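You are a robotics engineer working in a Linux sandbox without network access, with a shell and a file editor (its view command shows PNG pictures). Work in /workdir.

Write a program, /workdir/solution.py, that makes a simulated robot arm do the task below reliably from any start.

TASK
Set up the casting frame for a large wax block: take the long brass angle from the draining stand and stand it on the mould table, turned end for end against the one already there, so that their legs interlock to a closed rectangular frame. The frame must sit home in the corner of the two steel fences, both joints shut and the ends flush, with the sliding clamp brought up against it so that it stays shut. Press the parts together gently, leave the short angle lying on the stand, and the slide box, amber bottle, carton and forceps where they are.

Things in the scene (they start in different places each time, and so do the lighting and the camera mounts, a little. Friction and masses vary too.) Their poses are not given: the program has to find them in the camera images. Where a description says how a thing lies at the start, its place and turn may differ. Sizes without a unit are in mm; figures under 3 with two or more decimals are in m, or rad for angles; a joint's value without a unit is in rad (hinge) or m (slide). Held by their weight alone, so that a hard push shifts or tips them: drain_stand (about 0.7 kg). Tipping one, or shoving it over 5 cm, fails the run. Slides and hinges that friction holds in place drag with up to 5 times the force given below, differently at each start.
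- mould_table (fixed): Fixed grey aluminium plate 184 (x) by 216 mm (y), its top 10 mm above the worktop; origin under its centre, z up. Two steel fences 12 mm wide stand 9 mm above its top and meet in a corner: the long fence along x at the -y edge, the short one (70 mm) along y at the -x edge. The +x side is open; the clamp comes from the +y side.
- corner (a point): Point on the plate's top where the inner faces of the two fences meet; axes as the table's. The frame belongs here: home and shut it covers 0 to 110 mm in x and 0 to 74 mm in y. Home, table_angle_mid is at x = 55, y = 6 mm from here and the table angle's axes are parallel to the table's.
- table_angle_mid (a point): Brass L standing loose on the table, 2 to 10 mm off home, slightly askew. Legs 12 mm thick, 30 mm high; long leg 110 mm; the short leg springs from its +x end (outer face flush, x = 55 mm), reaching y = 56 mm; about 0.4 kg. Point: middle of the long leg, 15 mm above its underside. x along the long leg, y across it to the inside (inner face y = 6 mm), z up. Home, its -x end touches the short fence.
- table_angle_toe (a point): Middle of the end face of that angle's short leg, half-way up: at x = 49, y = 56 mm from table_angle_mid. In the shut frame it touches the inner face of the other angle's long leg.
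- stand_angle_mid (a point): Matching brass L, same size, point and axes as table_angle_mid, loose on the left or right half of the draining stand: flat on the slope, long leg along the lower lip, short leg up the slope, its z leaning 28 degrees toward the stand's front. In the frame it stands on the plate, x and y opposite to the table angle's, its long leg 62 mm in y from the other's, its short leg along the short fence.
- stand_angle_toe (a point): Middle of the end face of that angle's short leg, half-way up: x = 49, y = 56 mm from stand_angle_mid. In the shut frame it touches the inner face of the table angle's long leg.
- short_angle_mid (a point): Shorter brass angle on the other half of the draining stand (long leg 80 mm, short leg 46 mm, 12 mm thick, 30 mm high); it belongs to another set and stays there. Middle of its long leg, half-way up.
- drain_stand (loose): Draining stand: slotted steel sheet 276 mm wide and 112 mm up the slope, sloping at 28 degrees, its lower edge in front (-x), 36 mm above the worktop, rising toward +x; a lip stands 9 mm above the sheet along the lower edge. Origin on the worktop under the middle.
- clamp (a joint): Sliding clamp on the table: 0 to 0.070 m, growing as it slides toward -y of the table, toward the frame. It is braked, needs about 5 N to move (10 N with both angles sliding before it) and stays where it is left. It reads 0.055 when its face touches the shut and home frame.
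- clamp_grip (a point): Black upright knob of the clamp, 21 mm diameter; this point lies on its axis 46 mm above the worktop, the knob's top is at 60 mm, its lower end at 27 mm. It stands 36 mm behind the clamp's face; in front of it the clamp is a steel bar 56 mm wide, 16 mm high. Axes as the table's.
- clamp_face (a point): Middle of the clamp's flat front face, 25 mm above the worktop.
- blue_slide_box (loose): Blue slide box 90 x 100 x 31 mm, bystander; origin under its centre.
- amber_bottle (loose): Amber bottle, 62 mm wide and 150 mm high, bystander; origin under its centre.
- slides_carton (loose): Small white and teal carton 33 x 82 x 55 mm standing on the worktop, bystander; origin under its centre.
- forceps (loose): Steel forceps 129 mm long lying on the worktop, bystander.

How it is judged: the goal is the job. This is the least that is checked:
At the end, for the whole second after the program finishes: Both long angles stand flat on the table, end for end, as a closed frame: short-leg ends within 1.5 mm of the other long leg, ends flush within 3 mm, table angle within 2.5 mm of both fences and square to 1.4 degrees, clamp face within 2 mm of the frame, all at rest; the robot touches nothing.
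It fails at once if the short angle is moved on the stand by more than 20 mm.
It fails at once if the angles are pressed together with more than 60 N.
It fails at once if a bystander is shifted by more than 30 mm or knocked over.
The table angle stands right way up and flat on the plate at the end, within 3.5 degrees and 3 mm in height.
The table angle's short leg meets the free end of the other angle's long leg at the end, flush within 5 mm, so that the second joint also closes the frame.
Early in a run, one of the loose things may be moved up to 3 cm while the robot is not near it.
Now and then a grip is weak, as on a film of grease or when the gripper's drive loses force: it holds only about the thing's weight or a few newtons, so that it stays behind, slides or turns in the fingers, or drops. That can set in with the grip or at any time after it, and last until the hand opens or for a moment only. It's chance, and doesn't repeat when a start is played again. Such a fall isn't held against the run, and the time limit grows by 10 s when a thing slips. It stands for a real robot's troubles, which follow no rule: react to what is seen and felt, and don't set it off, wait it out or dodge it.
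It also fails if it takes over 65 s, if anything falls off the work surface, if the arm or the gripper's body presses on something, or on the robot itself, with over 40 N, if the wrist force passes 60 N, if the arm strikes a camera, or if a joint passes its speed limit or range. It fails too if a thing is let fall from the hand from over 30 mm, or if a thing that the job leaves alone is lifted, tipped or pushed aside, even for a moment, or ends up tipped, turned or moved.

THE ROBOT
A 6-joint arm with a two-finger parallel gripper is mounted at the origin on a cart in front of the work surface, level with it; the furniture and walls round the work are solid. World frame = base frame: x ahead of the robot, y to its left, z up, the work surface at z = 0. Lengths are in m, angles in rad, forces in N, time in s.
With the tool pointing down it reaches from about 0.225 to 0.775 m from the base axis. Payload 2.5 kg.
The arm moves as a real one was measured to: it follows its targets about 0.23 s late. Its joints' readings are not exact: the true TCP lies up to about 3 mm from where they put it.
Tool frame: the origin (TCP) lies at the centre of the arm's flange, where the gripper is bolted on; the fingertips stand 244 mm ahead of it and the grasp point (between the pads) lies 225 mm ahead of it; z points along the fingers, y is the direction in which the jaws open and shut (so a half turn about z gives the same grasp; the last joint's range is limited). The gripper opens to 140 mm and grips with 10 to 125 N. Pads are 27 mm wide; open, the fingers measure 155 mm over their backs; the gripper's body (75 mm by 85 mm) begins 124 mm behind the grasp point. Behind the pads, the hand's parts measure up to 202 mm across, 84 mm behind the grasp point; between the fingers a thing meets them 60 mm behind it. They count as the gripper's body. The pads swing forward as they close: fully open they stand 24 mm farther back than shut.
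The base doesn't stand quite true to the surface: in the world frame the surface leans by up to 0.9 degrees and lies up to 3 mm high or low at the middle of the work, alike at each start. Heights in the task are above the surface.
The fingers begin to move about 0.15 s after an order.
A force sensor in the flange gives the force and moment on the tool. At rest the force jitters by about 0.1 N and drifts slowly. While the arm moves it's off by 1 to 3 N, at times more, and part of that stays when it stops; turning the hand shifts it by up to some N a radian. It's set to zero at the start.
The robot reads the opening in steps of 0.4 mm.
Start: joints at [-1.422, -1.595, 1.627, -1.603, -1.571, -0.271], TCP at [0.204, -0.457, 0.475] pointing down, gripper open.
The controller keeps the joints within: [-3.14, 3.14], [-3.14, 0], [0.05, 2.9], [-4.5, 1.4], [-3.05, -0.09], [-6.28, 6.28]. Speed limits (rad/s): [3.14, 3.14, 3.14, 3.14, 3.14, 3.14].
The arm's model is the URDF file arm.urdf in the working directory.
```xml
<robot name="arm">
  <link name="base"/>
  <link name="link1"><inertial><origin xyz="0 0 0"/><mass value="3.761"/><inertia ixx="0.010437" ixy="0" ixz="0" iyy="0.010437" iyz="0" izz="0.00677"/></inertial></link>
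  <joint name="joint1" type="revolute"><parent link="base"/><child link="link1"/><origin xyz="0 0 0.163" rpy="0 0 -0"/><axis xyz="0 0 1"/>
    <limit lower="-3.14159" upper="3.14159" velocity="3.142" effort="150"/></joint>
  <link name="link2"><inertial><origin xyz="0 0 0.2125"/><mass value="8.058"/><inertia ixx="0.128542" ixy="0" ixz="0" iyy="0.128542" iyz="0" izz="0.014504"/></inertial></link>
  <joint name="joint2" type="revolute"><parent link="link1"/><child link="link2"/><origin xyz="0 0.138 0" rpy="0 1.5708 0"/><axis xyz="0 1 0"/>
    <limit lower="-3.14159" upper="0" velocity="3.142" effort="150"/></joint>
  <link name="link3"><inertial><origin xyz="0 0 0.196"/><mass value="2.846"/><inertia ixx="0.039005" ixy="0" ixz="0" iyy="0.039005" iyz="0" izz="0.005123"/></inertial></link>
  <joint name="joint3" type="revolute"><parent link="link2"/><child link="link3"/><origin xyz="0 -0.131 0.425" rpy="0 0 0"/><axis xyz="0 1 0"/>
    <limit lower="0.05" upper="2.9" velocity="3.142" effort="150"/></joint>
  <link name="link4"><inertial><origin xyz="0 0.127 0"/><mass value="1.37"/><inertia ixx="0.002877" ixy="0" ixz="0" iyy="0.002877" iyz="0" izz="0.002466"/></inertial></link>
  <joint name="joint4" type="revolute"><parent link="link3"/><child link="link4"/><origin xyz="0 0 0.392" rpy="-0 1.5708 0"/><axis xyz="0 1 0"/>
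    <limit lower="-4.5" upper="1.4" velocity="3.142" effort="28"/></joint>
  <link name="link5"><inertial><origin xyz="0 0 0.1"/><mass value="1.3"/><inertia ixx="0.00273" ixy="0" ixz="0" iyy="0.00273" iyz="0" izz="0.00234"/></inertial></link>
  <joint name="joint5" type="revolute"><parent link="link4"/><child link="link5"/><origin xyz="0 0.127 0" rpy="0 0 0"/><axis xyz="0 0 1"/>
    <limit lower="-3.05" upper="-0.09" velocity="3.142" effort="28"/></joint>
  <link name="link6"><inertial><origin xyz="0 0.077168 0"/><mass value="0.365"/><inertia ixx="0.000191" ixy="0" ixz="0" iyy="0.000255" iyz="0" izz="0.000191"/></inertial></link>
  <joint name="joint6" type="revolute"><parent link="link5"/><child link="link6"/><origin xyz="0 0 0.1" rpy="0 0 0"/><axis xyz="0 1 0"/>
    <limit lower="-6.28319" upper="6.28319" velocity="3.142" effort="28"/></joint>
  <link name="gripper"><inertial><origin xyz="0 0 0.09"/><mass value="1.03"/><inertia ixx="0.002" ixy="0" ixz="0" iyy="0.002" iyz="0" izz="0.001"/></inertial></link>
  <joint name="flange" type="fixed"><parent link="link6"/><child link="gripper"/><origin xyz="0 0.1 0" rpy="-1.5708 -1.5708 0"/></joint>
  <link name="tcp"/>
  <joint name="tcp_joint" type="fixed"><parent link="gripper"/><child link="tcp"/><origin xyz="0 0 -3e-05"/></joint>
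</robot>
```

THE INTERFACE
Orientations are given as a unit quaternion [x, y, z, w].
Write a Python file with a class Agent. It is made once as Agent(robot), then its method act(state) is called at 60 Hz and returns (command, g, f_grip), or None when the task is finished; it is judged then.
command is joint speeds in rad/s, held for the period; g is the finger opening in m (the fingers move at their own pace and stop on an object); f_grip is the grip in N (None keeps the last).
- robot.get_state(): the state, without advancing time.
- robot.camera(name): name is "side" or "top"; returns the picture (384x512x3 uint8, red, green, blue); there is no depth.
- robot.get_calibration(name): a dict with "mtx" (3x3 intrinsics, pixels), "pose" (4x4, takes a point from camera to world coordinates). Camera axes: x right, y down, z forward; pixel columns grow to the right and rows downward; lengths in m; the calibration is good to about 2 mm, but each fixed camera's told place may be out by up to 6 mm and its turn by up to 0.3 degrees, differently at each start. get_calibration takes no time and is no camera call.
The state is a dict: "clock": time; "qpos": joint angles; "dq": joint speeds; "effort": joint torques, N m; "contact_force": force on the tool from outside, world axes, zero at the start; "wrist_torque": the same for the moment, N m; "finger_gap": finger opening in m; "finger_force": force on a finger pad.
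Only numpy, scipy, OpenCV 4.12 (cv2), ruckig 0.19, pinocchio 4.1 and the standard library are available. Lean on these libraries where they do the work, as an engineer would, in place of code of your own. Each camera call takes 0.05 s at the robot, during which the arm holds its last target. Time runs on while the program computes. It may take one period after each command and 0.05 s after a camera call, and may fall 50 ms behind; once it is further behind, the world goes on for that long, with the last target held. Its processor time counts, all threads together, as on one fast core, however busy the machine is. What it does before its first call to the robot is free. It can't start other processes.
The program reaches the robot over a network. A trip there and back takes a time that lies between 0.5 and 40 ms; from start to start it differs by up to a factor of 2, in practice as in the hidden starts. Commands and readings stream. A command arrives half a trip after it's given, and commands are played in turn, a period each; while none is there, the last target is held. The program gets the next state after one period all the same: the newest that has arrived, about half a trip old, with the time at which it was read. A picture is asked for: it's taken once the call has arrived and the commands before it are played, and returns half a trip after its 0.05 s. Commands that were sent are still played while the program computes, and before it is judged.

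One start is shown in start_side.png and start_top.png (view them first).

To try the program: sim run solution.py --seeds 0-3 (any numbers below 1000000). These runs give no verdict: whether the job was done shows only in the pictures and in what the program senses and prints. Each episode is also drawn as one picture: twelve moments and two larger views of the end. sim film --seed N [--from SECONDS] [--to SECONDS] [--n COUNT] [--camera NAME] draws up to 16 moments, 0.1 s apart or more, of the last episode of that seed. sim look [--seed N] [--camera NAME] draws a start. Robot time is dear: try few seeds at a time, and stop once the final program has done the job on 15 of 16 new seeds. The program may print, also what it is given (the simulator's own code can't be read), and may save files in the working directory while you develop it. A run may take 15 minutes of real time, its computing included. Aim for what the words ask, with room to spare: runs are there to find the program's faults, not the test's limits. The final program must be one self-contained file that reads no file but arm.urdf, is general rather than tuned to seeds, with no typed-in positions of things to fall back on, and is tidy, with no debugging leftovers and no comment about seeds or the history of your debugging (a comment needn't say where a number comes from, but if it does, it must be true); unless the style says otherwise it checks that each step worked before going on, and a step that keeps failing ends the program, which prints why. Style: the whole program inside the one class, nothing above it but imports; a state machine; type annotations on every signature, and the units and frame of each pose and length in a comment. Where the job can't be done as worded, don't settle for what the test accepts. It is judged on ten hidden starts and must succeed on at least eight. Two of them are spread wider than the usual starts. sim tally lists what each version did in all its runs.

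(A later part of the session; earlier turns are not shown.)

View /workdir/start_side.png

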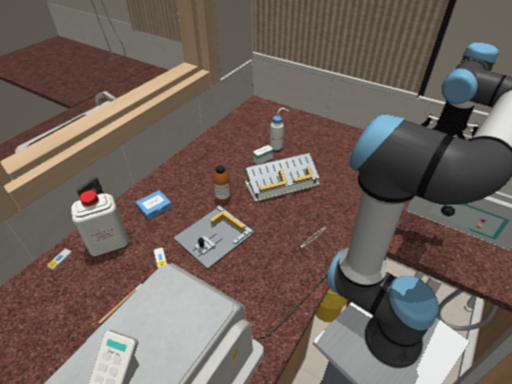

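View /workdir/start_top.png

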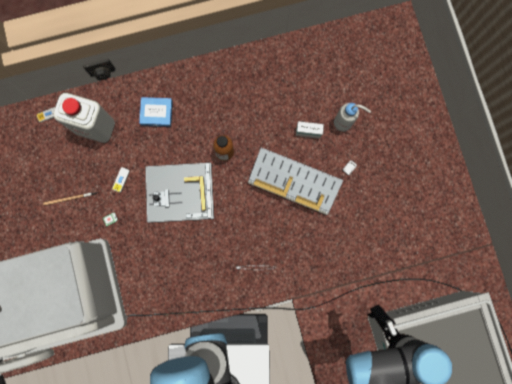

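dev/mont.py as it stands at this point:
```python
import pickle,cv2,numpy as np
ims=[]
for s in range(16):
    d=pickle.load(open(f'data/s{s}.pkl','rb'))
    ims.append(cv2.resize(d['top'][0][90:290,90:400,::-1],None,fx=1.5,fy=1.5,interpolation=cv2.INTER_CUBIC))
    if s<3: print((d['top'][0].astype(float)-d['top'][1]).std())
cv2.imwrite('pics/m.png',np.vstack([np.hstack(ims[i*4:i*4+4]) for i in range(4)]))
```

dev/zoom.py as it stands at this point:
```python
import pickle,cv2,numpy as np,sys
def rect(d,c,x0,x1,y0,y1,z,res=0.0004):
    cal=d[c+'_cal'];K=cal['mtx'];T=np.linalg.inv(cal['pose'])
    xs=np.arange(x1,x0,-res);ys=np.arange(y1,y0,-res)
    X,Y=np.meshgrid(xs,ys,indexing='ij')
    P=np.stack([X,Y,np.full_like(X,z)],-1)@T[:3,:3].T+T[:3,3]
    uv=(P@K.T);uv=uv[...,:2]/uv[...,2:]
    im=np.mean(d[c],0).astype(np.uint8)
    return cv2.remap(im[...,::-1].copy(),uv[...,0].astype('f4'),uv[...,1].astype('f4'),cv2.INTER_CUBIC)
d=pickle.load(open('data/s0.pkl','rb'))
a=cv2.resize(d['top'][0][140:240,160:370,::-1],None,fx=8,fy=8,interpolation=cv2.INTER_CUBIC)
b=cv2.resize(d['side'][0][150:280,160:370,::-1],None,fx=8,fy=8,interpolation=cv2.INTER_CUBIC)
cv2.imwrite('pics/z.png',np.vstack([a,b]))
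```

```bash
cd /workdir; cat > solution.py <<'E'
from collections import Counter
from enum import Enum
from typing import Any, Callable, Generator, NamedTuple, Optional, Sequence

import cv2
import numpy as np
import pinocchio as pin
import ruckig
from scipy.optimize import approx_fprime, least_squares


class Agent:
    """Closes the brass casting frame on the mould table and clamps it.

    Lengths are in m, angles in rad, forces in N and times in s; px are pixels.
    A pose is a 4x4 matrix from a body's frame to the world frame, unless said otherwise.
      corner frame: at the corner of the fences on the plate's top, with the table's axes.
      angle frame:  at the middle of the long leg, x along it, y toward the toe, z up.
      stand frame:  on the worktop under the lip's end nearest the table, x up the slope.
      hand frame:   between the shut fingertips, y along the jaws, z back toward the wrist.
    A hand target is [x, y, z, yaw, pitch, roll] of the hand frame in the world frame.
    The "first" angle is the one on the table, the "second" the long one from the stand.

    Each state is a generator that yields once per control period and returns the next state.
    """

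    class State(Enum):
        SURVEY = "find the table and the angles"
        INSPECT = "inspect the work"
        SEAT_FIRST = "seat the table angle"
        GRASP = "grasp the second angle"
        CARRY = "carry the second angle"
        SET_DOWN = "set the second angle down"
        SEAT_SECOND = "seat the second angle"
        CLAMP = "bring up the clamp"
        RETREAT = "back away"
        DONE = "done"
        FAILED = "failed"

    class Setback(Exception):
        """A step's check has failed."""

    class View(NamedTuple):
        """One camera's picture, reduced to a channel that is about 1 on the thing sought."""
        image: np.ndarray
        visible: np.ndarray  # 1 where the picture is to be used, else 0
        projection: np.ndarray  # 3x4, world frame (m) to px
        eye: np.ndarray  # camera centre, world frame, m

    # The arm and the hand.
    PERIOD = 1 / 60  # s
    LEAD = 0.12  # s, targets run this far ahead, to cancel the slowest part of the arm's lag
    SETTLE = 0.25  # s, until the arm has caught up with a target that has stopped
    JOINT_SPEED = 2.7  # rad/s
    FINGER_REACH = 0.244  # m, flange to shut fingertips
    FINGER_THICK = 0.0075  # m, along hand y
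    PAD_HALF = 0.0135  # m, along hand x
    FLEX = 8e-5  # m/N, sideways give of the fingertips that the joint readings don't show
    BUMP = 25.0  # N, a change of wrist force that stops a free move
    GRIP_FIRM, GRIP_LIGHT = 50.0, 12.0  # N
    TRAVEL_Z = 0.18  # m, world z of the fingertips that clears the bottle
    CARRY_Z = 0.073  # m, world z of the carried angle's middle
    MAX_TRIES = 4  # of any one step

    # The angles, in the angle frame, m.
    LONG = (0.110, 0.062)  # outer lengths of the two legs
    SHORT = (0.080, 0.046)
    THICK, HEIGHT = 0.012, 0.030
    BALANCE_X = 0.015  # centre of mass of a long angle
    GRIP_DEPTH = 0.015  # fingertips below the angle's top; the stand's lip stays under them

    # The table, in the corner frame, m.
    PLATE = (-0.018, 0.166, -0.018, 0.198)  # x and y limits
    PLATE_Z, FENCE_Z = 0.010, 0.009  # plate above worktop, fences above plate
    FIRST_HOME, SECOND_HOME = (0.055, 0.006, 0.015), (0.055, 0.068, 0.015)
    KNOB_X, KNOB_SHUT_Y, KNOB_RADIUS = 0.055, 0.110, 0.0105

    # Ways to rest: pitch (rad), roll (rad), height of the angle's middle above the worktop (m).
    ON_PLATE = (0.0, 0.0, 0.025)
    ON_STAND = (0.0, np.radians(28), 0.052)
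    FALLEN = ((0.0, 0.0, 0.018), (0.0, np.pi, 0.018), (0.0, np.pi / 2, 0.009),
              (np.pi / 2, 0.0, 0.058))

    # How far a fit may stray from its guess: world x, y, z (m), turns about them (rad); 0 is fixed.
    FLAT = (0.02, 0.02, 0.0, 0.0, 0.0, 0.3)
    SLOPED = (0.02, 0.02, 0.004, 0.02, 0.02, 0.3)
    LOOSE = (0.02, 0.02, 0.015, 0.2, 0.2, 0.3)

    # Weights of red, green and blue: BRASS ignores grey and the worktop, GREY the worktop.
    BRASS = np.float32([-0.14, 0.76, -0.63]) / 45
    GREY = np.float32([-0.58, 0.0, 1.0]) / 70
    BLUR = 0.7  # px, of the cameras
    GOOD_MATCH = 0.8  # share of an angle's outline that must be seen

    def __init__(self, robot: Any) -> None:
        cv2.setNumThreads(1)
        self.model = pin.buildModelFromUrdf("arm.urdf")
        self.data = self.model.createData()
        self.flange = self.model.getFrameId("tcp")
        self.flange_to_hand = pin.SE3(self.pose((0, 0, self.FINGER_REACH), roll=np.pi))
        self.long_angle = self.angle_faces(*self.LONG)
        self.short_angle = self.angle_faces(*self.SHORT)

        self.robot = robot
        self.cameras = {name: dict(robot.get_calibration(name)) for name in ("top", "side")}
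        self.sensed = robot.get_state()
        self.joints = np.array(self.sensed["qpos"])  # rad, the controller's joint targets
        self.target = self.to_target(self.hand(), 0.0)  # hand target
        self.velocity = np.zeros(6)  # of the hand target, m/s and rad/s
        self.opening, self.grip = 0.0, self.GRIP_FIRM  # m, N

        self.corner = self.first = self.second = self.stand = np.eye(4)  # poses, set by survey()
        self.lip_run = 0.0  # m, along the lip from the second angle's middle to the stand frame
        self.knob_y = 0.0  # m, corner frame
        self.touched = False  # the corner has been felt, and the cameras aligned with it
        self.handled = False  # the second angle has been gripped, so it may lie anyhow
        self.machine = self.run()

    def act(self, state: dict) -> Optional[tuple[np.ndarray, float, float]]:
        """Advance the state machine a period; returns joint speeds (rad/s), opening (m), grip (N)."""
        self.sensed = state
        try:
            next(self.machine)
        except StopIteration:
            return None
        speeds = (self.solve(self.target + self.LEAD * self.velocity) - self.joints) / self.PERIOD
        speeds /= max(1.0, np.abs(speeds).max() / self.JOINT_SPEED)
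        self.joints = self.joints + speeds * self.PERIOD
        return speeds, self.opening, self.grip

    # ------------------------------------------------------------------ state machine

    def run(self) -> Generator[None, None, None]:
        """Run states until the job is done or one step has been tried too often."""
        states = self.State
        steps = {states.SURVEY: self.survey, states.INSPECT: self.inspect,
                 states.SEAT_FIRST: self.seat_first, states.GRASP: self.grasp,
                 states.CARRY: self.carry, states.SET_DOWN: self.set_down,
                 states.SEAT_SECOND: self.seat_second, states.CLAMP: self.clamp,
                 states.RETREAT: self.retreat}
        state, tries, reason = states.SURVEY, Counter(), ""
        while state not in (states.DONE, states.FAILED):
            if tries[state] >= self.MAX_TRIES:
                self.report(f"giving up: cannot {state.value}: {reason}")
                state = states.FAILED
                continue
            self.report(state.value)
            try:
                following = yield from steps[state]()
                reason = "the result keeps failing the inspection"
                tries[state] += state not in (states.INSPECT, states.RETREAT)
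            except self.Setback as setback:
                reason = str(setback)
                self.report(f"setback: {reason}")
                tries[state] += 1
                following = state if state is states.SURVEY else states.RETREAT
            state = following
        self.report(state.value)

    def report(self, text: str) -> None:
        """Print a line with the time."""
        print(f"{self.sensed['clock']:5.1f} s  {text}")

    def survey(self) -> Generator[None, None, State]:
        """From the start pose, find the table and the three angles, and align the two cameras."""
        yield
        top, side, picture = self.photograph()
        grey = top._replace(image=picture @ self.GREY)
        guesses = self.search(self.long_angle, self.ON_PLATE, top, count=3)
        guess = max(guesses, key=lambda pose: self.plate_cover(pose, grey))
        self.first = self.fit([self.long_angle], [guess], [self.FLAT], [top])[0]
        self.require(self.match(self.long_angle, self.first, top) > self.GOOD_MATCH
                     and self.plate_cover(self.first, grey) > 0.7, "no angle seen on a grey plate")
        self.corner = self.fit_table(grey, top)

        rest = self.without(top, self.first)
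        self.second = self.locate(self.long_angle, [self.ON_STAND], self.FLAT, [rest])
        short = self.locate(self.short_angle, [self.ON_STAND], self.FLAT,
                            [self.without(rest, self.second)])
        stand_middle = self.relative(self.second, short)[0, 3] / 2  # m, second angle's x
        toward_table = np.sign(self.relative(self.second, self.corner)[0, 3])
        self.lip_run = stand_middle + toward_table * 0.15

        seen = self.fit([self.long_angle], [self.first], [self.FLAT], [side], blurs=(3, 1.5, 0))[0]
        if self.match(self.long_angle, seen, side) > self.GOOD_MATCH:
            self.shift_camera("side", self.first[:3, 3] - seen[:3, 3])
        return self.State.INSPECT

    def inspect(self) -> Generator[None, None, State]:
        """Move out of the cameras' way, measure the angles and the clamp, and choose the next step."""
        yield from self.clear_view()
        top, side, picture = self.photograph()
        self.measure_angles(top, side)
        if not self.touched:
            return self.State.SEAT_FIRST
        self.knob_y = self.measure_knob(top, picture)
        first = self.offset(self.first, self.FIRST_HOME, 0.0)
        second = self.offset(self.second, self.SECOND_HOME, np.pi)
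        clamp_gap = self.knob_y - self.KNOB_SHUT_Y  # m
        in_slot = self.in_slot(self.second)
        self.report(f"off home (x mm, y mm, mrad): first {np.round(first * 1e3, 1)}, second "
                    f"{np.round(second * 1e3, 1) if in_slot else 'away'}; "
                    f"clamp {clamp_gap * 1e3:.1f} mm")

        loosely, tightly = (0.0018, 0.004, 0.05), (0.0018, 0.0013, 0.018)  # m, m, rad
        in_the_way = not in_slot and np.hypot(*second[:2]) < 0.13
        if np.any(np.abs(first) > loosely) and not in_the_way:
            return self.State.SEAT_FIRST
        if not in_slot:
            return self.State.GRASP
        if np.any(np.abs(second) > loosely):
            return self.State.SEAT_SECOND
        if clamp_gap > 0.0018 or np.any(np.abs([first, second, second - first]) > tightly):
            return self.State.CLAMP
        return self.State.DONE

    def seat_first(self) -> Generator[None, None, State]:
        """Push the table angle against both fences with shut fingers.

        The first time, these contacts and one with the plate show where the corner really is.
        """
        doubt = 0.003 if self.touched else 0.016  # m, sideways uncertainty of the corner
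        angle = self.relative(self.corner, self.first)
        x, y = (angle @ [0.010, self.THICK / 2 + self.FINGER_THICK + doubt, 0, 1])[:2]
        self.opening, self.grip = 0.0, self.GRIP_FIRM
        yield from self.move(self.at(x, y, 0.11), self.at(x, y, 0.011), blend=0.03)
        if not self.touched:
            felt = yield from self.push(2, 0.0, 0.011, 1.0, 0.007, "plate")
            self.shift_corner(2, felt)
        yield from self.move(self.at(x, y, 0.005))
        shut = self.THICK + self.FINGER_THICK
        felt = yield from self.push(1, shut, doubt, 6.0, 0.015, "long fence")
        if not self.touched:
            self.shift_corner(1, felt - shut)

        shut = self.LONG[0] + self.PAD_HALF
        back = shut + angle[0, 3] - self.FIRST_HOME[0] + doubt + 0.002
        lane = self.THICK + 0.001  # m, corner y: in line with the long leg and the centre of mass
        yield from self.move(self.at(x, 0.025, 0.008), self.at(x, 0.025, 0.048),
                             self.at(back, lane, 0.048), self.at(back, lane, 0.006), blend=0.008)
        felt = yield from self.push(0, shut, doubt + 0.002, 6.0, 0.015, "short fence")
        if not self.touched:
            self.shift_corner(0, felt - shut)
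        self.touched = True
        self.first = self.corner @ self.pose(self.FIRST_HOME)
        yield from self.move(self.at(shut + 0.004, lane, 0.008))
        return self.State.INSPECT

    def grasp(self) -> Generator[None, None, State]:
        """Grip the second angle across its long leg, over its centre of mass."""
        self.require(self.second[2, 2] > np.cos(0.8), "the angle has fallen over")
        uphill = 0.002 if self.on_stand(self.second) else 0.0  # m, so as not to push the lip
        grip = self.second @ self.pose((0, uphill, 0)) @ self.hand_on_angle()

        def above(height: float) -> np.ndarray:
            """Hand target this far (m) back from the grip, along the fingers."""
            return self.to_target(grip @ self.pose((0, 0, height)), self.yaw(self.corner))

        self.opening, self.grip = 0.034, self.GRIP_LIGHT
        yield from self.move(above(0.09), above(self.GRIP_DEPTH + 0.012), blend=0.03)
        yield from self.move(above(0.007), speed=0.04, stop=lambda: self.pad_force() > 0.5)
        self.require(self.pad_force() < 0.5, "a finger met something beside the angle")
        yield from self.move(above(0.0), speed=0.015, stop=lambda: self.pad_force() > 0.5)
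        yield from self.wait(0.15)
        if self.pad_force() > 0.5:
            yield from self.move(self.to_target(self.hand() @ self.pose((0, 0, 0.002)),
                                                self.target[3]))
        self.handled = True
        for self.opening in np.linspace(self.opening, 0.0, 24):
            yield
        self.grip = self.GRIP_FIRM
        yield from self.wait(0.3)
        self.require(self.holding(), "the fingers did not close on the long leg")
        return self.State.CARRY

    def carry(self) -> Generator[None, None, State]:
        """Lift the angle, level it and take it low round the stand's front to above its place."""
        goal = self.drop_off()
        goal[2] = max(self.CARRY_Z + self.corner[2, 3] - self.PLATE_Z, goal[2])
        lifted = self.target.copy()
        lifted[2] = max(goal[2], lifted[2] + 0.025)
        route = [lifted]
        lane = -0.105  # m, stand x, at which the turning angle clears the stand
        start, end = ((np.linalg.inv(self.stand) @ [*p[:3], 1])[:2] for p in (lifted, goal))
        if start[1] * end[1] < 0:
            if start[0] > lane:
                route.append(np.r_[(self.stand @ [lane, start[1], 0, 1])[:2], goal[2],
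                                   lifted[3], 0, 0])
            if end[0] > lane:
                route.append(np.r_[(self.stand @ [lane, np.sign(end[1]) * 0.04, 0, 1])[:2],
                                   goal[2:]])

        def lost() -> bool:
            """Whether the angle has left the fingers."""
            return not self.holding()

        yield from self.move(lifted, speed=0.08, stop=lost)
        if not lost():
            yield from self.move(*route[1:], goal, speed=0.3, blend=0.025, stop=lost)
        if lost():
            self.second = self.hand() @ np.linalg.inv(self.hand_on_angle())
            raise self.Setback("the angle slipped out of the fingers")
        return self.State.SET_DOWN

    def set_down(self) -> Generator[None, None, State]:
        """Lower the angle until the plate bears it, gripping so lightly that it can slide level."""
        goal = self.drop_off()
        self.second = self.pose(goal[:3], goal[3]) @ np.linalg.inv(self.hand_on_angle())
        self.grip = self.GRIP_LIGHT
        yield from self.move(goal + [0, 0, 0.02, 0, 0, 0], speed=0.1)
        hanging = self.sensed["contact_force"][2]  # N

        def landed() -> bool:
            """Whether the hand is down and the plate pushes back."""
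            return (self.hand()[2, 3] < goal[2] + 0.003
                    and self.sensed["contact_force"][2] > hanging + 5.0)

        yield from self.move(goal - [0, 0, 0.009, 0, 0, 0], speed=0.022, bump=45.0,
                             stop=lambda: landed() or not self.holding())
        self.require(self.holding(), "the angle slipped out of the fingers")
        self.opening = 0.028
        yield from self.wait(0.4)
        return self.State.SEAT_SECOND

    def seat_second(self) -> Generator[None, None, State]:
        """With the open fingers astride its long leg, push the angle to the fence, then shut."""
        self.opening, self.grip = 0.028, self.GRIP_FIRM
        x, y = (self.relative(self.corner, self.second) @ [self.BALANCE_X, 0, 0, 1])[:2]
        z = self.HEIGHT - self.GRIP_DEPTH  # m, corner frame
        if self.target[2] > self.at(x, y, self.HEIGHT)[2]:
            yield from self.move(self.at(x, y, 0.11), self.at(x, y, self.HEIGHT + 0.008), blend=0.03)
            yield from self.move(self.at(x, y, z), speed=0.03, stop=lambda: self.pad_force() > 0.5)
            self.require(self.pad_force() < 0.5, "a finger met something beside the angle")
        shut = self.THICK + self.PAD_HALF
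        yield from self.push(0, shut, 0.004, 6.0, 0.012, "short fence")
        yield from self.move(self.at(self.SECOND_HOME[0] - 0.010, y, z))
        shut = self.LONG[1] + self.THICK - self.opening / 2
        yield from self.push(1, shut, 0.004, 8.0, 0.012, "table angle")
        self.second = self.corner @ self.pose(self.SECOND_HOME, np.pi)
        yield from self.move(self.at(self.SECOND_HOME[0] - 0.010, shut + 0.006, z))
        return self.State.INSPECT

    def clamp(self) -> Generator[None, None, State]:
        """Push the knob from behind with shut fingers until the force rises above the brake's."""
        reach = self.KNOB_RADIUS + self.FINGER_THICK  # m, knob's axis to hand
        start, shut = self.knob_y + reach + 0.005, self.KNOB_SHUT_Y + reach  # m, corner y
        z = 0.030  # m, corner frame: above the clamp's bar
        self.opening, self.grip = 0.0, self.GRIP_FIRM
        yield from self.move(self.at(self.KNOB_X, start, 0.13), self.at(self.KNOB_X, start, z),
                             blend=0.03)
        drag = [0.0]  # N, while the clamp slides freely

        def jammed() -> bool:
            """Note the drag; tell whether it is more than any brake's."""
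            drag.append(self.pad_force())
            return drag[-1] > 38.0

        if start > shut + 0.012:
            yield from self.move(self.at(self.KNOB_X, shut + 0.003, z), speed=0.035, bump=45.0,
                                 stop=jammed)
            self.require(drag[-1] <= 38.0, "the clamp met something on its way")
            self.drag = float(np.median(drag[-30:]))
        yield from self.push(1, shut, 0.004, self.drag + 8.0, 0.008, "frame")
        yield from self.move(self.at(self.KNOB_X, shut + 0.005, z))
        return self.State.INSPECT

    def retreat(self) -> Generator[None, None, State]:
        """After a setback, put down anything still held and draw the hand back along its fingers."""
        if self.holding():
            self.grip = self.GRIP_LIGHT
            hanging = self.sensed["contact_force"][2]  # N
            down = np.r_[self.target[:2], 0.012, self.target[3:]]
            yield from self.move(down, speed=0.025, bump=45.0,
                                 stop=lambda: self.sensed["contact_force"][2] > hanging + 6.0)
            self.second = self.hand() @ np.linalg.inv(self.hand_on_angle())
            self.opening = 0.028
            yield from self.wait(0.4)
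        back = self.to_target(self.hand() @ self.pose((0, 0, 0.03)), self.target[3])
        yield from self.move(back, bump=np.inf)
        return self.State.INSPECT

    def require(self, condition: bool, complaint: str) -> None:
        """End the present step with a setback unless the condition holds."""
        if not condition:
            raise self.Setback(complaint)

    # ------------------------------------------------------------------ geometry

    @staticmethod
    def pose(position: Sequence[float], yaw: float = 0.0, pitch: float = 0.0,
             roll: float = 0.0) -> np.ndarray:
        """Pose from a position (m) and angles (rad), both in the parent frame."""
        matrix = np.eye(4)
        matrix[:3, :3] = pin.rpy.rpyToMatrix(roll, pitch, yaw)
        matrix[:3, 3] = position
        return matrix

    @staticmethod
    def relative(frame: np.ndarray, pose: np.ndarray) -> np.ndarray:
        """A world pose, expressed in the given frame."""
        return np.linalg.solve(frame, pose)

    @staticmethod
    def yaw(pose: np.ndarray) -> float:
        """Heading (rad) of a pose's x axis in its parent frame."""
        return float(np.arctan2(pose[1, 0], pose[0, 0]))

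    @staticmethod
    def to_target(hand: np.ndarray, near_yaw: float) -> np.ndarray:
        """Hand target for a hand pose, with its yaw within half a turn of near_yaw (rad)."""
        roll, pitch, yaw = pin.rpy.matrixToRpy(hand[:3, :3].copy())
        return np.r_[hand[:3, 3], np.unwrap([near_yaw, yaw])[1], pitch, roll]

    def at(self, x: float, y: float, z: float) -> np.ndarray:
        """Hand target at a point (m, corner frame), upright, with the jaws along the table's y."""
        return np.r_[(self.corner @ [x, y, z, 1])[:3], self.yaw(self.corner), 0, 0]

    def hand_on_angle(self) -> np.ndarray:
        """Pose of the gripping hand in the angle frame."""
        return self.pose((self.BALANCE_X, 0, self.HEIGHT / 2 - self.GRIP_DEPTH), np.pi)

    def drop_off(self) -> np.ndarray:
        """Hand target that stands the held angle just clear of the fence and the table angle."""
        _, proud, skew = self.offset(self.first, self.FIRST_HOME, 0.0)
        clear = 0.006 + max(0.0, proud + abs(skew) * self.LONG[0] / 2)  # m, corner y
        return self.at(self.SECOND_HOME[0] - self.BALANCE_X + 0.008, self.SECOND_HOME[1] + clear,
                       self.HEIGHT - self.GRIP_DEPTH)

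    def offset(self, angle: np.ndarray, home: Sequence[float], home_yaw: float) -> np.ndarray:
        """How far an angle's pose is from a home in the corner frame: x (m), y (m), yaw (rad)."""
        local = self.relative(self.corner, angle)
        return np.r_[local[:2, 3] - home[:2], self.yaw(local @ self.pose((0, 0, 0), -home_yaw))]

    def in_slot(self, angle: np.ndarray) -> bool:
        """Whether the second angle, at this pose, can be slid home without lifting it."""
        x, y, turn = self.offset(angle, self.SECOND_HOME, np.pi)
        height = self.relative(self.corner, angle)[2, 3] - self.HEIGHT / 2  # m, above the plate
        return bool(-0.003 < x < 0.02 and -0.003 < y < 0.02 and abs(turn) < 0.15
                    and angle[2, 2] > np.cos(0.08) and height < 0.004)

    def on_stand(self, angle: np.ndarray) -> bool:
        """Whether an angle's pose has the stand's slope."""
        return bool(abs(angle[2, 1] - np.sin(self.ON_STAND[1])) < 0.1 and angle[2, 2] > 0.8)

    def shift_camera(self, name: str, shift: np.ndarray) -> None:
        """Correct a camera's place by a shift (m, world frame)."""
        self.cameras[name]["pose"] = self.pose(shift) @ self.cameras[name]["pose"]

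    def shift_corner(self, axis: int, distance: float) -> None:
        """Move the cameras, and all they have seen, a distance (m) along a corner frame axis."""
        shift = self.corner[:3, axis] * distance
        for name in self.cameras:
            self.shift_camera(name, shift)
        self.corner, self.first, self.second, self.stand = (
            self.pose(shift) @ pose for pose in (self.corner, self.first, self.second, self.stand))

    # ------------------------------------------------------------------ motion and touch

    def hand(self) -> np.ndarray:
        """Pose of the hand, by the joint readings."""
        pin.framesForwardKinematics(self.model, self.data, np.asarray(self.sensed["qpos"]))
        return (self.data.oMf[self.flange] * self.flange_to_hand).homogeneous

    def solve(self, target: np.ndarray) -> np.ndarray:
        """Joint angles (rad) for a hand target, near the present ones and within the limits."""
        goal = pin.SE3(self.pose(target[:3], *target[3:])) * self.flange_to_hand.inverse()
        joints = self.joints.copy()
        for _ in range(30):
            pin.framesForwardKinematics(self.model, self.data, joints)
            error = pin.log6(self.data.oMf[self.flange].actInv(goal)).vector
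            if np.abs(error).max() < 1e-6:
                break
            jacobian = pin.computeFrameJacobian(self.model, self.data, joints, self.flange)
            step = np.linalg.solve(jacobian.T @ jacobian + 1e-5 * np.eye(6), jacobian.T @ error)
            joints += step / max(1.0, np.abs(step).max() / 0.4)
        return np.clip(joints, self.model.lowerPositionLimit + 0.02,
                       self.model.upperPositionLimit - 0.02)

    def pad_force(self) -> float:
        """Total force (N) on the two pads."""
        return 2 * self.sensed["finger_force"]

    def holding(self) -> bool:
        """Whether the closing fingers are held apart by a leg's thickness."""
        return bool(self.opening == 0.0 and -0.003 < self.sensed["finger_gap"] - self.THICK < 0.008)

    def wait(self, duration: float) -> Generator[None, None, None]:
        """Hold the target for a duration (s)."""
        for _ in range(round(duration / self.PERIOD)):
            yield

    def halt(self) -> None:
        """Stop a slow move at once, where the hand now is."""
        self.target, self.velocity = self.to_target(self.hand(), self.target[3]), np.zeros(6)

    def move(self, *route: np.ndarray, speed: float = 0.55, blend: float = 0.0, bump: float = BUMP,
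             stop: Callable[[], bool] = bool) -> Generator[None, None, None]:
        """Go through hand targets at up to speed (m/s), cutting corners by blend (m).

        Ends early if stop() holds, and with a setback if the wrist force changes by bump (N).
        """
        planner, plan, step = (ruckig.Ruckig(6, self.PERIOD), ruckig.InputParameter(6),
                               ruckig.OutputParameter(6))
        plan.synchronization = ruckig.Synchronization.Phase
        plan.current_position, plan.current_velocity = self.target, self.velocity
        plan.max_velocity = [speed] * 3 + [1.6] * 3
        plan.max_acceleration = [1.6] * 3 + [4.0] * 3
        plan.max_jerk = [16.0] * 3 + [40.0] * 3
        resting = np.array(self.sensed["contact_force"])  # N, world axes
        route, bumped = list(route), False
        while True:
            if len(route) > 1 and np.linalg.norm((route[0] - self.target)[:3]) <= blend:
                route.pop(0)
            plan.target_position = route[0]
            moving = planner.update(plan, step) == ruckig.Result.Working
            step.pass_to_input(plan)
            self.target, self.velocity = np.array(step.new_position), np.array(step.new_velocity)
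            yield
            bumped = np.linalg.norm(self.sensed["contact_force"] - resting) > bump
            if bumped or stop():
                break
            if not moving and len(route) == 1:
                return
        if bumped or np.linalg.norm(self.velocity[:3]) < 0.05:
            self.halt()
        while np.abs(self.velocity).max() > 0.01:
            self.velocity = self.velocity * 0.85
            self.target = self.target + self.velocity * self.PERIOD
            yield
        self.velocity = np.zeros(6)
        self.require(not bumped, "the hand bumped into something")

    def push(self, axis: int, expected: float, doubt: float, force: float, speed: float,
             what: str) -> Generator[None, None, float]:
        """Push backward along a corner frame axis until the fingers feel a force (N).

        The stop is sought at speed (m/s), within doubt (m) of the expected coordinate (m).
        Returns the hand's coordinate (m, corner frame) at the stop.
        """
        backward = -self.corner[:3, axis]
        resting = self.sensed["contact_force"] @ backward - self.pad_force()  # N
        pace = 0.0  # m/s
        while True:
            ahead = (self.corner[:3, 3] - self.target[:3]) @ backward - expected  # m, to the stop
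            pace = min(pace + 0.4 * self.PERIOD, speed + 6.0 * max(0.0, ahead - doubt), 0.06)
            self.velocity = np.r_[backward * pace, 0, 0, 0]
            self.target = self.target + self.velocity * self.PERIOD
            yield
            felt = self.pad_force()
            found = self.relative(self.corner, self.hand())[axis, 3] + self.FLEX * felt
            on_wrist = resting - self.sensed["contact_force"] @ backward
            if felt > force or on_wrist > force + 6.0 or found < expected - doubt:
                break
        self.halt()
        self.require(found >= expected - doubt, f"did not feel the {what}")
        self.require(found <= expected + doubt, f"stopped short of the {what}")
        return float(found)

    # ------------------------------------------------------------------ keeping out of view

    def arm_spheres(self, joints: np.ndarray) -> np.ndarray:
        """Spheres that cover the arm at joint angles (rad): rows of world x, y, z, radius (m)."""
        pin.forwardKinematics(self.model, self.data, joints)
        spine = ((1, (0, 0, -0.16), 0.08), (1, (0, 0, 0), 0.08), (2, (0, 0.02, 0), 0.08),
                 (2, (0, 0.02, 0.425), 0.08), (3, (0, 0, 0), 0.07), (4, (0, -0.01, 0), 0.06),
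                 (5, (0, 0, -0.01), 0.06), (6, (0, -0.01, 0), 0.06), (6, (0, 0.14, 0), 0.05),
                 (6, (0, 0.24, 0), 0.075), (6, (0, 0.33, 0), 0.03))  # joint, point in its frame
        knots = np.array([[*self.data.oMi[joint].act(np.array(point, float)), radius]
                          for joint, point, radius in spine])
        return np.linspace(knots[:-1], knots[1:], 10).reshape(-1, 4)

    def hidden(self, spheres: np.ndarray, camera: str, points: np.ndarray) -> bool:
        """Whether any sphere lies between a camera and any of the points (m, world frame)."""
        eye = self.cameras[camera]["pose"][:3, 3]
        rays = (points - eye) / np.linalg.norm(points - eye, axis=1, keepdims=True)
        misses = np.linalg.norm(np.cross((spheres[:, :3] - eye)[:, None], rays), axis=2)
        return bool(np.any(misses < spheres[:, 3:]))

    def clear_view(self) -> Generator[None, None, None]:
        """Rise and move to a near spot, toward the robot or its right, that leaves the work in view."""
        points = [self.corner @ [x, y, 0.02, 1] for x in (-0.015, 0.055, 0.135)
                  for y in (-0.015, 0.04, 0.1, 0.185)]
        fetching = self.touched and not self.in_slot(self.second)
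        around = np.array([self.second[:3, 3] + [x, y, 0] for x in (-0.08, 0, 0.08)
                           for y in (-0.08, 0, 0.08)])
        points = np.vstack([np.array(points)[:, :3], around[:9 * fetching]])
        work = self.second if fetching else self.corner @ self.pose(self.SECOND_HOME)
        yaw = self.yaw(self.corner)
        if fetching and not self.handled:
            yaw = self.to_target(self.second @ self.hand_on_angle(), yaw)[3]
        spots = [np.r_[work[:2, 3] - (back, right), self.TRAVEL_Z, yaw, 0, 0]
                 for back in np.arange(0, 0.33, 0.04) for right in np.arange(0, 0.45, 0.04)]
        spots = [spot for spot in spots if 0.3 < np.hypot(*spot[:2]) < 0.72 and spot[0] > 0.2]
        best, lowest = None, np.inf
        for spot in sorted(spots, key=lambda spot: np.linalg.norm(spot[:2] - work[:2, 3])):
            cost = np.linalg.norm(spot[:2] - work[:2, 3])  # m
            if cost >= lowest:
                break
            spheres = self.arm_spheres(self.solve(spot))
            if fetching and self.handled and self.hidden(spheres, "side", around):
                cost += 0.3
            if cost < lowest and not self.hidden(spheres, "top", points):
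                best, lowest = spot, cost
        self.require(best is not None, "the arm cannot get out of the top camera's view")
        risen = np.r_[self.target[:2], max(self.target[2], self.TRAVEL_Z - 0.02), self.target[3:]]
        yield from self.move(risen, best, blend=0.05)
        yield from self.wait(self.SETTLE)

    # ------------------------------------------------------------------ vision

    def photograph(self) -> tuple[View, View, np.ndarray]:
        """Brass views of the top and side cameras, without the arm, and the top picture itself."""
        pictures = {name: self.robot.camera(name).astype(np.float32) for name in self.cameras}
        spheres = self.arm_spheres(np.asarray(self.sensed["qpos"]))
        views = []
        for name, camera in self.cameras.items():
            view = self.View(pictures[name] @ self.BRASS, np.ones(pictures[name].shape[:2], "f4"),
                             camera["mtx"] @ np.linalg.inv(camera["pose"])[:3],
                             camera["pose"][:3, 3])
            depths = spheres[:, :3] @ view.projection[2, :3] + view.projection[2, 3]  # m
            for pixel, radius in zip(self.project(view, spheres[:, :3]),
                                     camera["mtx"][0, 0] * spheres[:, 3] / depths):
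                cv2.circle(view.visible, tuple(pixel.astype(int).tolist()), int(abs(radius)), 0, -1)
            views.append(view)
        return views[0], views[1], pictures["top"]

    @staticmethod
    def project(view: View, points: np.ndarray) -> np.ndarray:
        """Pixels (column, row) of points (m, world frame)."""
        pixels = points @ view.projection[:, :3].T + view.projection[:, 3]
        return pixels[..., :2] / pixels[..., 2:]

    @staticmethod
    def unproject(view: View, pixels: np.ndarray, height: float) -> np.ndarray:
        """Points (m, world frame) seen at pixels (column, row), given their world z (m)."""
        rays = np.insert(pixels, 2, 1.0, axis=-1) @ np.linalg.inv(view.projection[:, :3]).T
        return view.eye + rays * (height - view.eye[2]) / rays[..., 2:]

    @staticmethod
    def box_faces(low: Sequence[float], high: Sequence[float], tone: float = 1.0) -> np.ndarray:
        """Faces of a box between two corners (m, body frame).

        Each is a row of four vertices, the outward normal, and the box's brightness.
        """
        faces = []
        for axis in range(3):
            for sign, level in ((-1, low[axis]), (1, high[axis])):
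                quad = np.where(np.roll([[0, 0, 0], [0, 1, 0], [0, 1, 1], [0, 0, 1]], axis, 1),
                                high, low)
                quad[:, axis] = level
                faces.append([*quad.ravel(), *sign * np.eye(3)[axis], tone])
        return np.array(faces)

    def angle_faces(self, long_leg: float, short_leg: float) -> np.ndarray:
        """Faces of an angle with the given outer leg lengths (m), in the angle frame."""
        x, y, z = long_leg / 2, self.THICK / 2, self.HEIGHT / 2
        toe = self.box_faces((x - self.THICK, y, -z), (x, short_leg - y, z))
        return np.vstack([self.box_faces((-x, -y, -z), (x, y, z)), np.delete(toe, 2, axis=0)])

    def window(self, view: View, shapes: Sequence[np.ndarray], poses: Sequence[np.ndarray],
               margin: int) -> tuple[slice, slice]:
        """Rows and columns of the picture that hold the bodies, with a margin (px)."""
        pixels = self.project(view, np.vstack([
            shape[:, :12].reshape(-1, 3) @ pose[:3, :3].T + pose[:3, 3]
            for shape, pose in zip(shapes, poses)]))[:, ::-1]
        size = np.array(view.image.shape)
        low = np.clip(pixels.min(0).astype(int) - margin, 0, size - 2)
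        high = np.clip(pixels.max(0).astype(int) + margin + 2, low + 2, size)
        return slice(low[0], high[0]), slice(low[1], high[1])

    def render(self, view: View, shapes: Sequence[np.ndarray], poses: Sequence[np.ndarray],
               window: tuple[slice, slice], blur: float = BLUR) -> np.ndarray:
        """How the bodies would look in a window of the view, blurred by blur (px)."""
        fine = 6  # drawn this much larger, then shrunk
        quads = np.vstack([shape[:, :12].reshape(-1, 4, 3) @ pose[:3, :3].T + pose[:3, 3]
                           for shape, pose in zip(shapes, poses)])
        normals = np.vstack([shape[:, 12:15] @ pose[:3, :3].T for shape, pose in zip(shapes, poses)])
        sight = view.eye - quads.mean(1)
        facing = np.sum(normals * sight, 1) / np.linalg.norm(sight, axis=1)
        tones = np.concatenate([shape[:, 15] for shape in shapes]) * (
            0.35 + 0.35 * np.maximum(normals[:, 2], 0) + 0.3 * facing)
        rows, columns = window
        size = (columns.stop - columns.start, rows.stop - rows.start)
        outlines = (self.project(view, quads) - (columns.start, rows.start) + 0.5) * fine - 0.5
        outlines = np.round(outlines * 16).astype(np.int32)
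        canvas = np.zeros((size[1] * fine, size[0] * fine), np.uint8)
        for face in np.argsort(quads[..., 2].mean(1) + 0.001 * normals[:, 2]):
            if facing[face] > 0:
                cv2.fillConvexPoly(canvas, outlines[face], float(160 * tones[face]), shift=4)
        small = cv2.resize(canvas, size, interpolation=cv2.INTER_AREA).astype(np.float32) / 160
        return cv2.GaussianBlur(small, (0, 0), blur)

    def misfit(self, view: View, shapes: Sequence[np.ndarray], poses: Sequence[np.ndarray],
               window: tuple[slice, slice], blur: float = 0.0) -> np.ndarray:
        """Picture minus rendering in a window, both blurred by a further blur (px).

        The rendering's brightness follows the picture's locally, which allows for shadows.
        """
        seen, visible = view.image[window], view.visible[window]
        if blur:
            seen = cv2.GaussianBlur(seen, (0, 0), blur)
        drawn = self.render(view, shapes, poses, window, float(np.hypot(self.BLUR, blur))) * visible
        gain = ((cv2.blur(seen * drawn, (11, 11)) + 1e-3) / (cv2.blur(drawn * drawn, (11, 11)) + 1e-3))
        return (seen * visible - np.clip(gain, 0.55, 1.4) * drawn).ravel()

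    def fit(self, shapes: Sequence[np.ndarray], guesses: Sequence[np.ndarray],
            spreads: Sequence[Sequence[float]], views: Sequence[View],
            blurs: Sequence[float] = (1.5, 0)) -> list[np.ndarray]:
        """Poses near the guesses at which the bodies best explain the views, coarse to fine."""
        spreads = np.array(spreads)
        free = spreads > 0
        units = np.tile([0.001] * 3 + [0.02] * 3, (len(shapes), 1))[free]  # m and rad per unit
        windows = [self.window(view, shapes, guesses, int(4 + 2 * blurs[0])) for view in views]

        def poses(change: np.ndarray) -> list[np.ndarray]:
            """The guesses, shifted and turned about world axes by a change (in units)."""
            moves = np.zeros(spreads.shape)
            moves[free] = change * units
            return [pin.SE3(pin.exp3(move[3:]) @ guess[:3, :3], guess[:3, 3] + move[:3]).homogeneous
                    for move, guess in zip(moves, guesses)]

        def errors(change: np.ndarray, blur: float) -> np.ndarray:
            """Misfit of all views, and the pull back toward the guesses."""
            moved = poses(change)
            return np.concatenate([self.misfit(view, shapes, moved, window, blur)
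                                   for view, window in zip(views, windows)]
                                  + [0.2 * change * units / spreads[free]])

        def slopes(change: np.ndarray, blur: float) -> np.ndarray:
            """Jacobian of the errors, by steps longer than the rendering's grain."""
            return approx_fprime(change - 0.3, errors, 0.6 + 0.4 * blur, blur)

        change = np.zeros(free.sum())
        for blur in blurs:
            change = least_squares(errors, change, slopes, args=(blur,), loss="soft_l1",
                                   f_scale=0.15, x_scale=5.0, ftol=2e-3, max_nfev=8).x
        return poses(change)

    def stencil(self, drawn: np.ndarray) -> np.ndarray:
        """Weights that sum to 1 over a body's outline, and to about 0 over any broad patch."""
        solid = np.minimum(2 * drawn, 1)
        weights = solid - cv2.GaussianBlur(solid, (0, 0), 4)
        return weights / max(float(np.sum(weights * solid)), 1e-6)

    def match(self, shape: np.ndarray, pose: np.ndarray, view: View) -> float:
        """Share of a body's outline that shows in the view at this pose."""
        window = self.window(view, [shape], [pose], 1)
        solid = np.minimum(2 * self.render(view, [shape], [pose], window), 1)
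        seen = np.clip(2.5 * view.image[window], 0, 1) * view.visible[window]
        return float(np.sum(solid * np.minimum(seen, solid)) / max(np.sum(solid * solid), 1e-6))

    def search(self, shape: np.ndarray, rest: Sequence[float], view: View,
               count: int = 1) -> list[np.ndarray]:
        """Rough poses, best first and at different places, of an angle resting in a given way."""
        pitch, roll, height = rest
        reach = self.window(view, [self.box_faces((0.22, -0.55, 0), (0.85, 0.55, 0))], [np.eye(4)], 0)
        seen = np.clip(2 * view.image[reach], 0, 1) * view.visible[reach]
        seen = cv2.GaussianBlur(seen, (0, 0), 1.0)
        origin = np.array([reach[1].start, reach[0].start])  # px
        column, row = origin + np.array(seen.shape[::-1]) // 2
        middle = self.unproject(view, np.array([column, row], float), height)
        around = (slice(row - 30, row + 31), slice(column - 30, column + 31))
        yaws = np.radians(np.arange(0, 360, 10))
        scores = np.array([cv2.filter2D(seen, -1, self.stencil(self.render(
            view, [shape], [self.pose(middle, yaw, pitch, roll)], around))) for yaw in yaws])
        best, poses = scores.max(0), []
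        for _ in range(count):
            column, row = cv2.minMaxLoc(best)[3]
            place = self.unproject(view, origin + np.array([column, row], float), height)
            poses.append(self.pose(place, yaws[scores[:, row, column].argmax()], pitch, roll))
            cv2.circle(best, (column, row), 22, 0, -1)
        return poses

    def locate(self, shape: np.ndarray, rests: Sequence[Sequence[float]], spread: Sequence[float],
               views: Sequence[View]) -> np.ndarray:
        """Pose of an angle that lies anywhere, in one of the ways given; searched in the first view."""
        poses = [self.fit([shape], self.search(shape, rest, views[0]), [spread], views)[0]
                 for rest in rests]

        def explained(pose: np.ndarray) -> float:
            """How much of the brass in the views the angle accounts for at this pose."""
            total = 0.0
            for view in views:
                window = self.window(view, [shape], [pose], 3)
                total += (np.sum((view.image * view.visible)[window] ** 2)
                          - np.sum(self.misfit(view, [shape], [pose], window) ** 2))
            return total

        pose = max(poses, key=explained)
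        self.require(self.match(shape, pose, views[0]) > self.GOOD_MATCH, "an angle is not in sight")
        return pose

    def without(self, view: View, angle: np.ndarray) -> View:
        """The view with a long angle, at a known pose, taken out of it."""
        window = self.window(view, [self.long_angle], [angle], 3)
        image = view.image.copy()
        image[window] = self.misfit(view, [self.long_angle], [angle], window).reshape(
            image[window].shape)
        return view._replace(image=image)

    def plate_cover(self, angle: np.ndarray, grey: View) -> float:
        """Share of the plate that is grey, supposing that the angle at this pose is near home."""
        corner = angle @ np.linalg.inv(self.pose(self.FIRST_HOME))
        grid = np.mgrid[0:0.15:12j, 0:0.18:12j, 0:0:1j].reshape(3, -1).T  # m, corner frame
        pixels = self.project(grey, grid @ corner[:3, :3].T + corner[:3, 3]).astype(np.float32)
        return float(np.mean(cv2.remap(grey.image, pixels[None], None, cv2.INTER_LINEAR) > 0.3))

    def fit_table(self, grey: View, brass: View) -> np.ndarray:
        """Pose of the corner frame, from the plate's edges, starting from the table angle."""
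        left, right, front, back = self.PLATE
        table = np.vstack([
            self.box_faces((left, front, -self.PLATE_Z), (right, back, 0)),
            self.box_faces((left + 0.002, -0.012, 0), (right - 0.002, 0, self.FENCE_Z), 1.15),
            self.box_faces((-0.012, 0, 0), (0, 0.070, self.FENCE_Z), 1.15)])
        corner = self.first @ np.linalg.inv(self.pose(np.add(self.FIRST_HOME, (0.005, 0.004, 0))))
        for band, blurs in ((13, (1.5,)), (6, (0,))):
            outline = np.array([corner @ [x, y, 0, 1] for x, y in
                                ((left, front), (right, front), (right, back), (left, back))])
            edges = cv2.polylines(np.zeros_like(grey.visible),
                                  [np.round(self.project(grey, outline[:, :3])).astype(np.int32)],
                                  True, 1, band)
            view = grey._replace(visible=grey.visible * edges * (np.abs(brass.image) < 0.35))
            corner = self.fit([table], [corner], [self.FLAT], [view], blurs)[0]
        return corner

    def measure_angles(self, top: View, side: View) -> None:
        """Update the poses of the two long angles, and of the stand while it bears the second."""
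        shape = self.long_angle
        if self.in_slot(self.second):
            self.first, self.second = self.fit([shape] * 2, [self.first, self.second],
                                               [self.FLAT] * 2, [top])
            if min(self.match(shape, pose, top) for pose in (self.first, self.second)) > 0.9:
                return
        self.first = self.fit([shape], [self.first], [self.FLAT], [top])[0]
        if self.match(shape, self.first, top) < self.GOOD_MATCH:
            window = self.window(top, [self.box_faces((-0.03, -0.03, 0), (0.17, 0.12, 0))],
                                 [self.corner], 0)
            on_table = np.zeros_like(top.visible)
            on_table[window] = top.visible[window]
            rest = (0.0, 0.0, self.first[2, 3])
            self.first = self.locate(shape, [rest], self.FLAT, [top._replace(visible=on_table)])
        if not self.touched:
            return
        views = [self.without(view, self.first) for view in (top, side)]
        if self.handled:
            self.second = self.locate(shape, [self.ON_STAND, *self.FALLEN], self.LOOSE, views)
        else:
            rest = (*self.ON_STAND[:2], self.second[2, 3])
            self.second = self.locate(shape, [rest], self.SLOPED, views)
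            lip_end = (self.second @ [self.lip_run, 0, 0, 1])[:2]
            self.stand = self.pose((*lip_end, 0), self.yaw(self.second) + np.pi / 2)

    def measure_knob(self, top: View, picture: np.ndarray) -> float:
        """Corner frame y (m) of the clamp's knob: the middle of the black patch on its track."""
        grid = np.mgrid[0.037:0.073:37j, 0.085:0.195:111j, 0.0335:0.0335:1j].reshape(3, -1).T  # m
        pixels = self.project(top, grid @ self.corner[:3, :3].T + self.corner[:3, 3])
        brightness = cv2.remap(picture.max(2), pixels[None].astype(np.float32), None,
                               cv2.INTER_LINEAR)[0]
        darkest = np.percentile(brightness, 2)
        self.require(darkest < 70, "the clamp's knob is not in sight")
        return float(np.average(grid[:, 1], weights=np.clip(darkest + 35 - brightness, 0, 20)))
E
cat > dev/offline.py <<'E'
import sys,pickle,time,numpy as np,cv2
sys.path.insert(0,'/workdir')
from solution import Agent
np.set_printoptions(precision=2,suppress=True,linewidth=200)
class Fake:
    def __init__(s,d): s.d=d
    def get_state(s): return s.d['state']
    def get_calibration(s,n): return s.d[n+'_cal']
    def camera(s,n): return s.d[n][0]
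def load(s):
    if s<100: return pickle.load(open(f'data/s{s}.pkl','rb'))
    d=pickle.load(open('data/s0.pkl','rb'));d['top']=[cv2.imread(f'data/looks/{s}.png')[...,::-1]];return d
if __name__=='__main__':
  for s in [*range(16),*range(100,148)]:
    a=Agent(Fake(load(s)));c0=a.cameras['side']['pose'][:3,3].copy();t=time.time()
    try:
        for _ in a.survey():pass
    except a.Setback as e: print(s,'SETBACK',e);continue
    t=time.time()-t;top,side,pic=a.photograph();m=lambda p,v:round(a.match(a.long_angle,p,v),2)
    o=a.offset(a.first,a.FIRST_HOME,0)*1e3;k=a.measure_knob(top,pic)
    out=[s,'%.2fs'%t,a.corner[:2,3],'A',o,m(a.first,top),'knob %.1f'%(k*1e3),'B',a.second[:2,3],round(np.degrees(a.yaw(a.second))),m(a.second,top),'run %.3f'%a.lip_run]
    if s<100:
        a.touched=True;b=a.second;t=time.time();a.measure_angles(top,side)
        out+=['side',(a.cameras['side']['pose'][:3,3]-c0)[:2]*1e3,m(a.first,side),m(a.second,side),'dB',(a.second-b)[:3,3]*1e3,'%.2fs'%(time.time()-t)]
    print(*out)
E
export OMP_NUM_THREADS=1; python dev/offline.py
```

```text
0 0.54s [ 0.56 -0.01] A [ 8.4   5.93 15.65] 1.0 knob 156.9 B [ 0.55 -0.31] -104 0.99 run -0.220 side [ 15.9  -12.26] 0.93 0.91 dB [-0.    1.01  4.04] 0.19s
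1 0.55s [0.57 0.14] A [ 5.18  4.26 -5.36] 1.0 knob 158.3 B [ 0.51 -0.14] -119 1.0 run -0.082 side [0.28 8.48] 0.98 0.96 dB [0.32 0.38 2.73] 0.20s
2 0.54s [0.49 0.04] A [  6.95   5.07 -38.17] 1.0 knob 155.5 B [ 0.43 -0.33] -128 0.98 run -0.218 side [ 2.5  -9.57] 0.96 0.16 dB [0.14 0.31 2.09] 0.18s
Traceback (most recent call last):
  File "/workdir/dev/offline.py", line 20, in <module>
    o=a.offset(a.first,a.FIRST_HOME,0)*1e3;k=a.measure_knob(top,pic)
                                             ~~~~~~~~~~~~~~^^^^^^^^^
  File "/workdir/solution.py", line 860, in measure_knob
    self.require(darkest < 70, "the clamp's knob is not in sight")
    ~~~~~~~~~~~~^^^^^^^^^^^^^^^^^^^^^^^^^^^^^^^^^^^^^^^^^^^^^^^^^^
  File "/workdir/solution.py", line 385, in require
    raise self.Setback(complaint)
solution.Agent.Setback: the clamp's knob is not in sight
```

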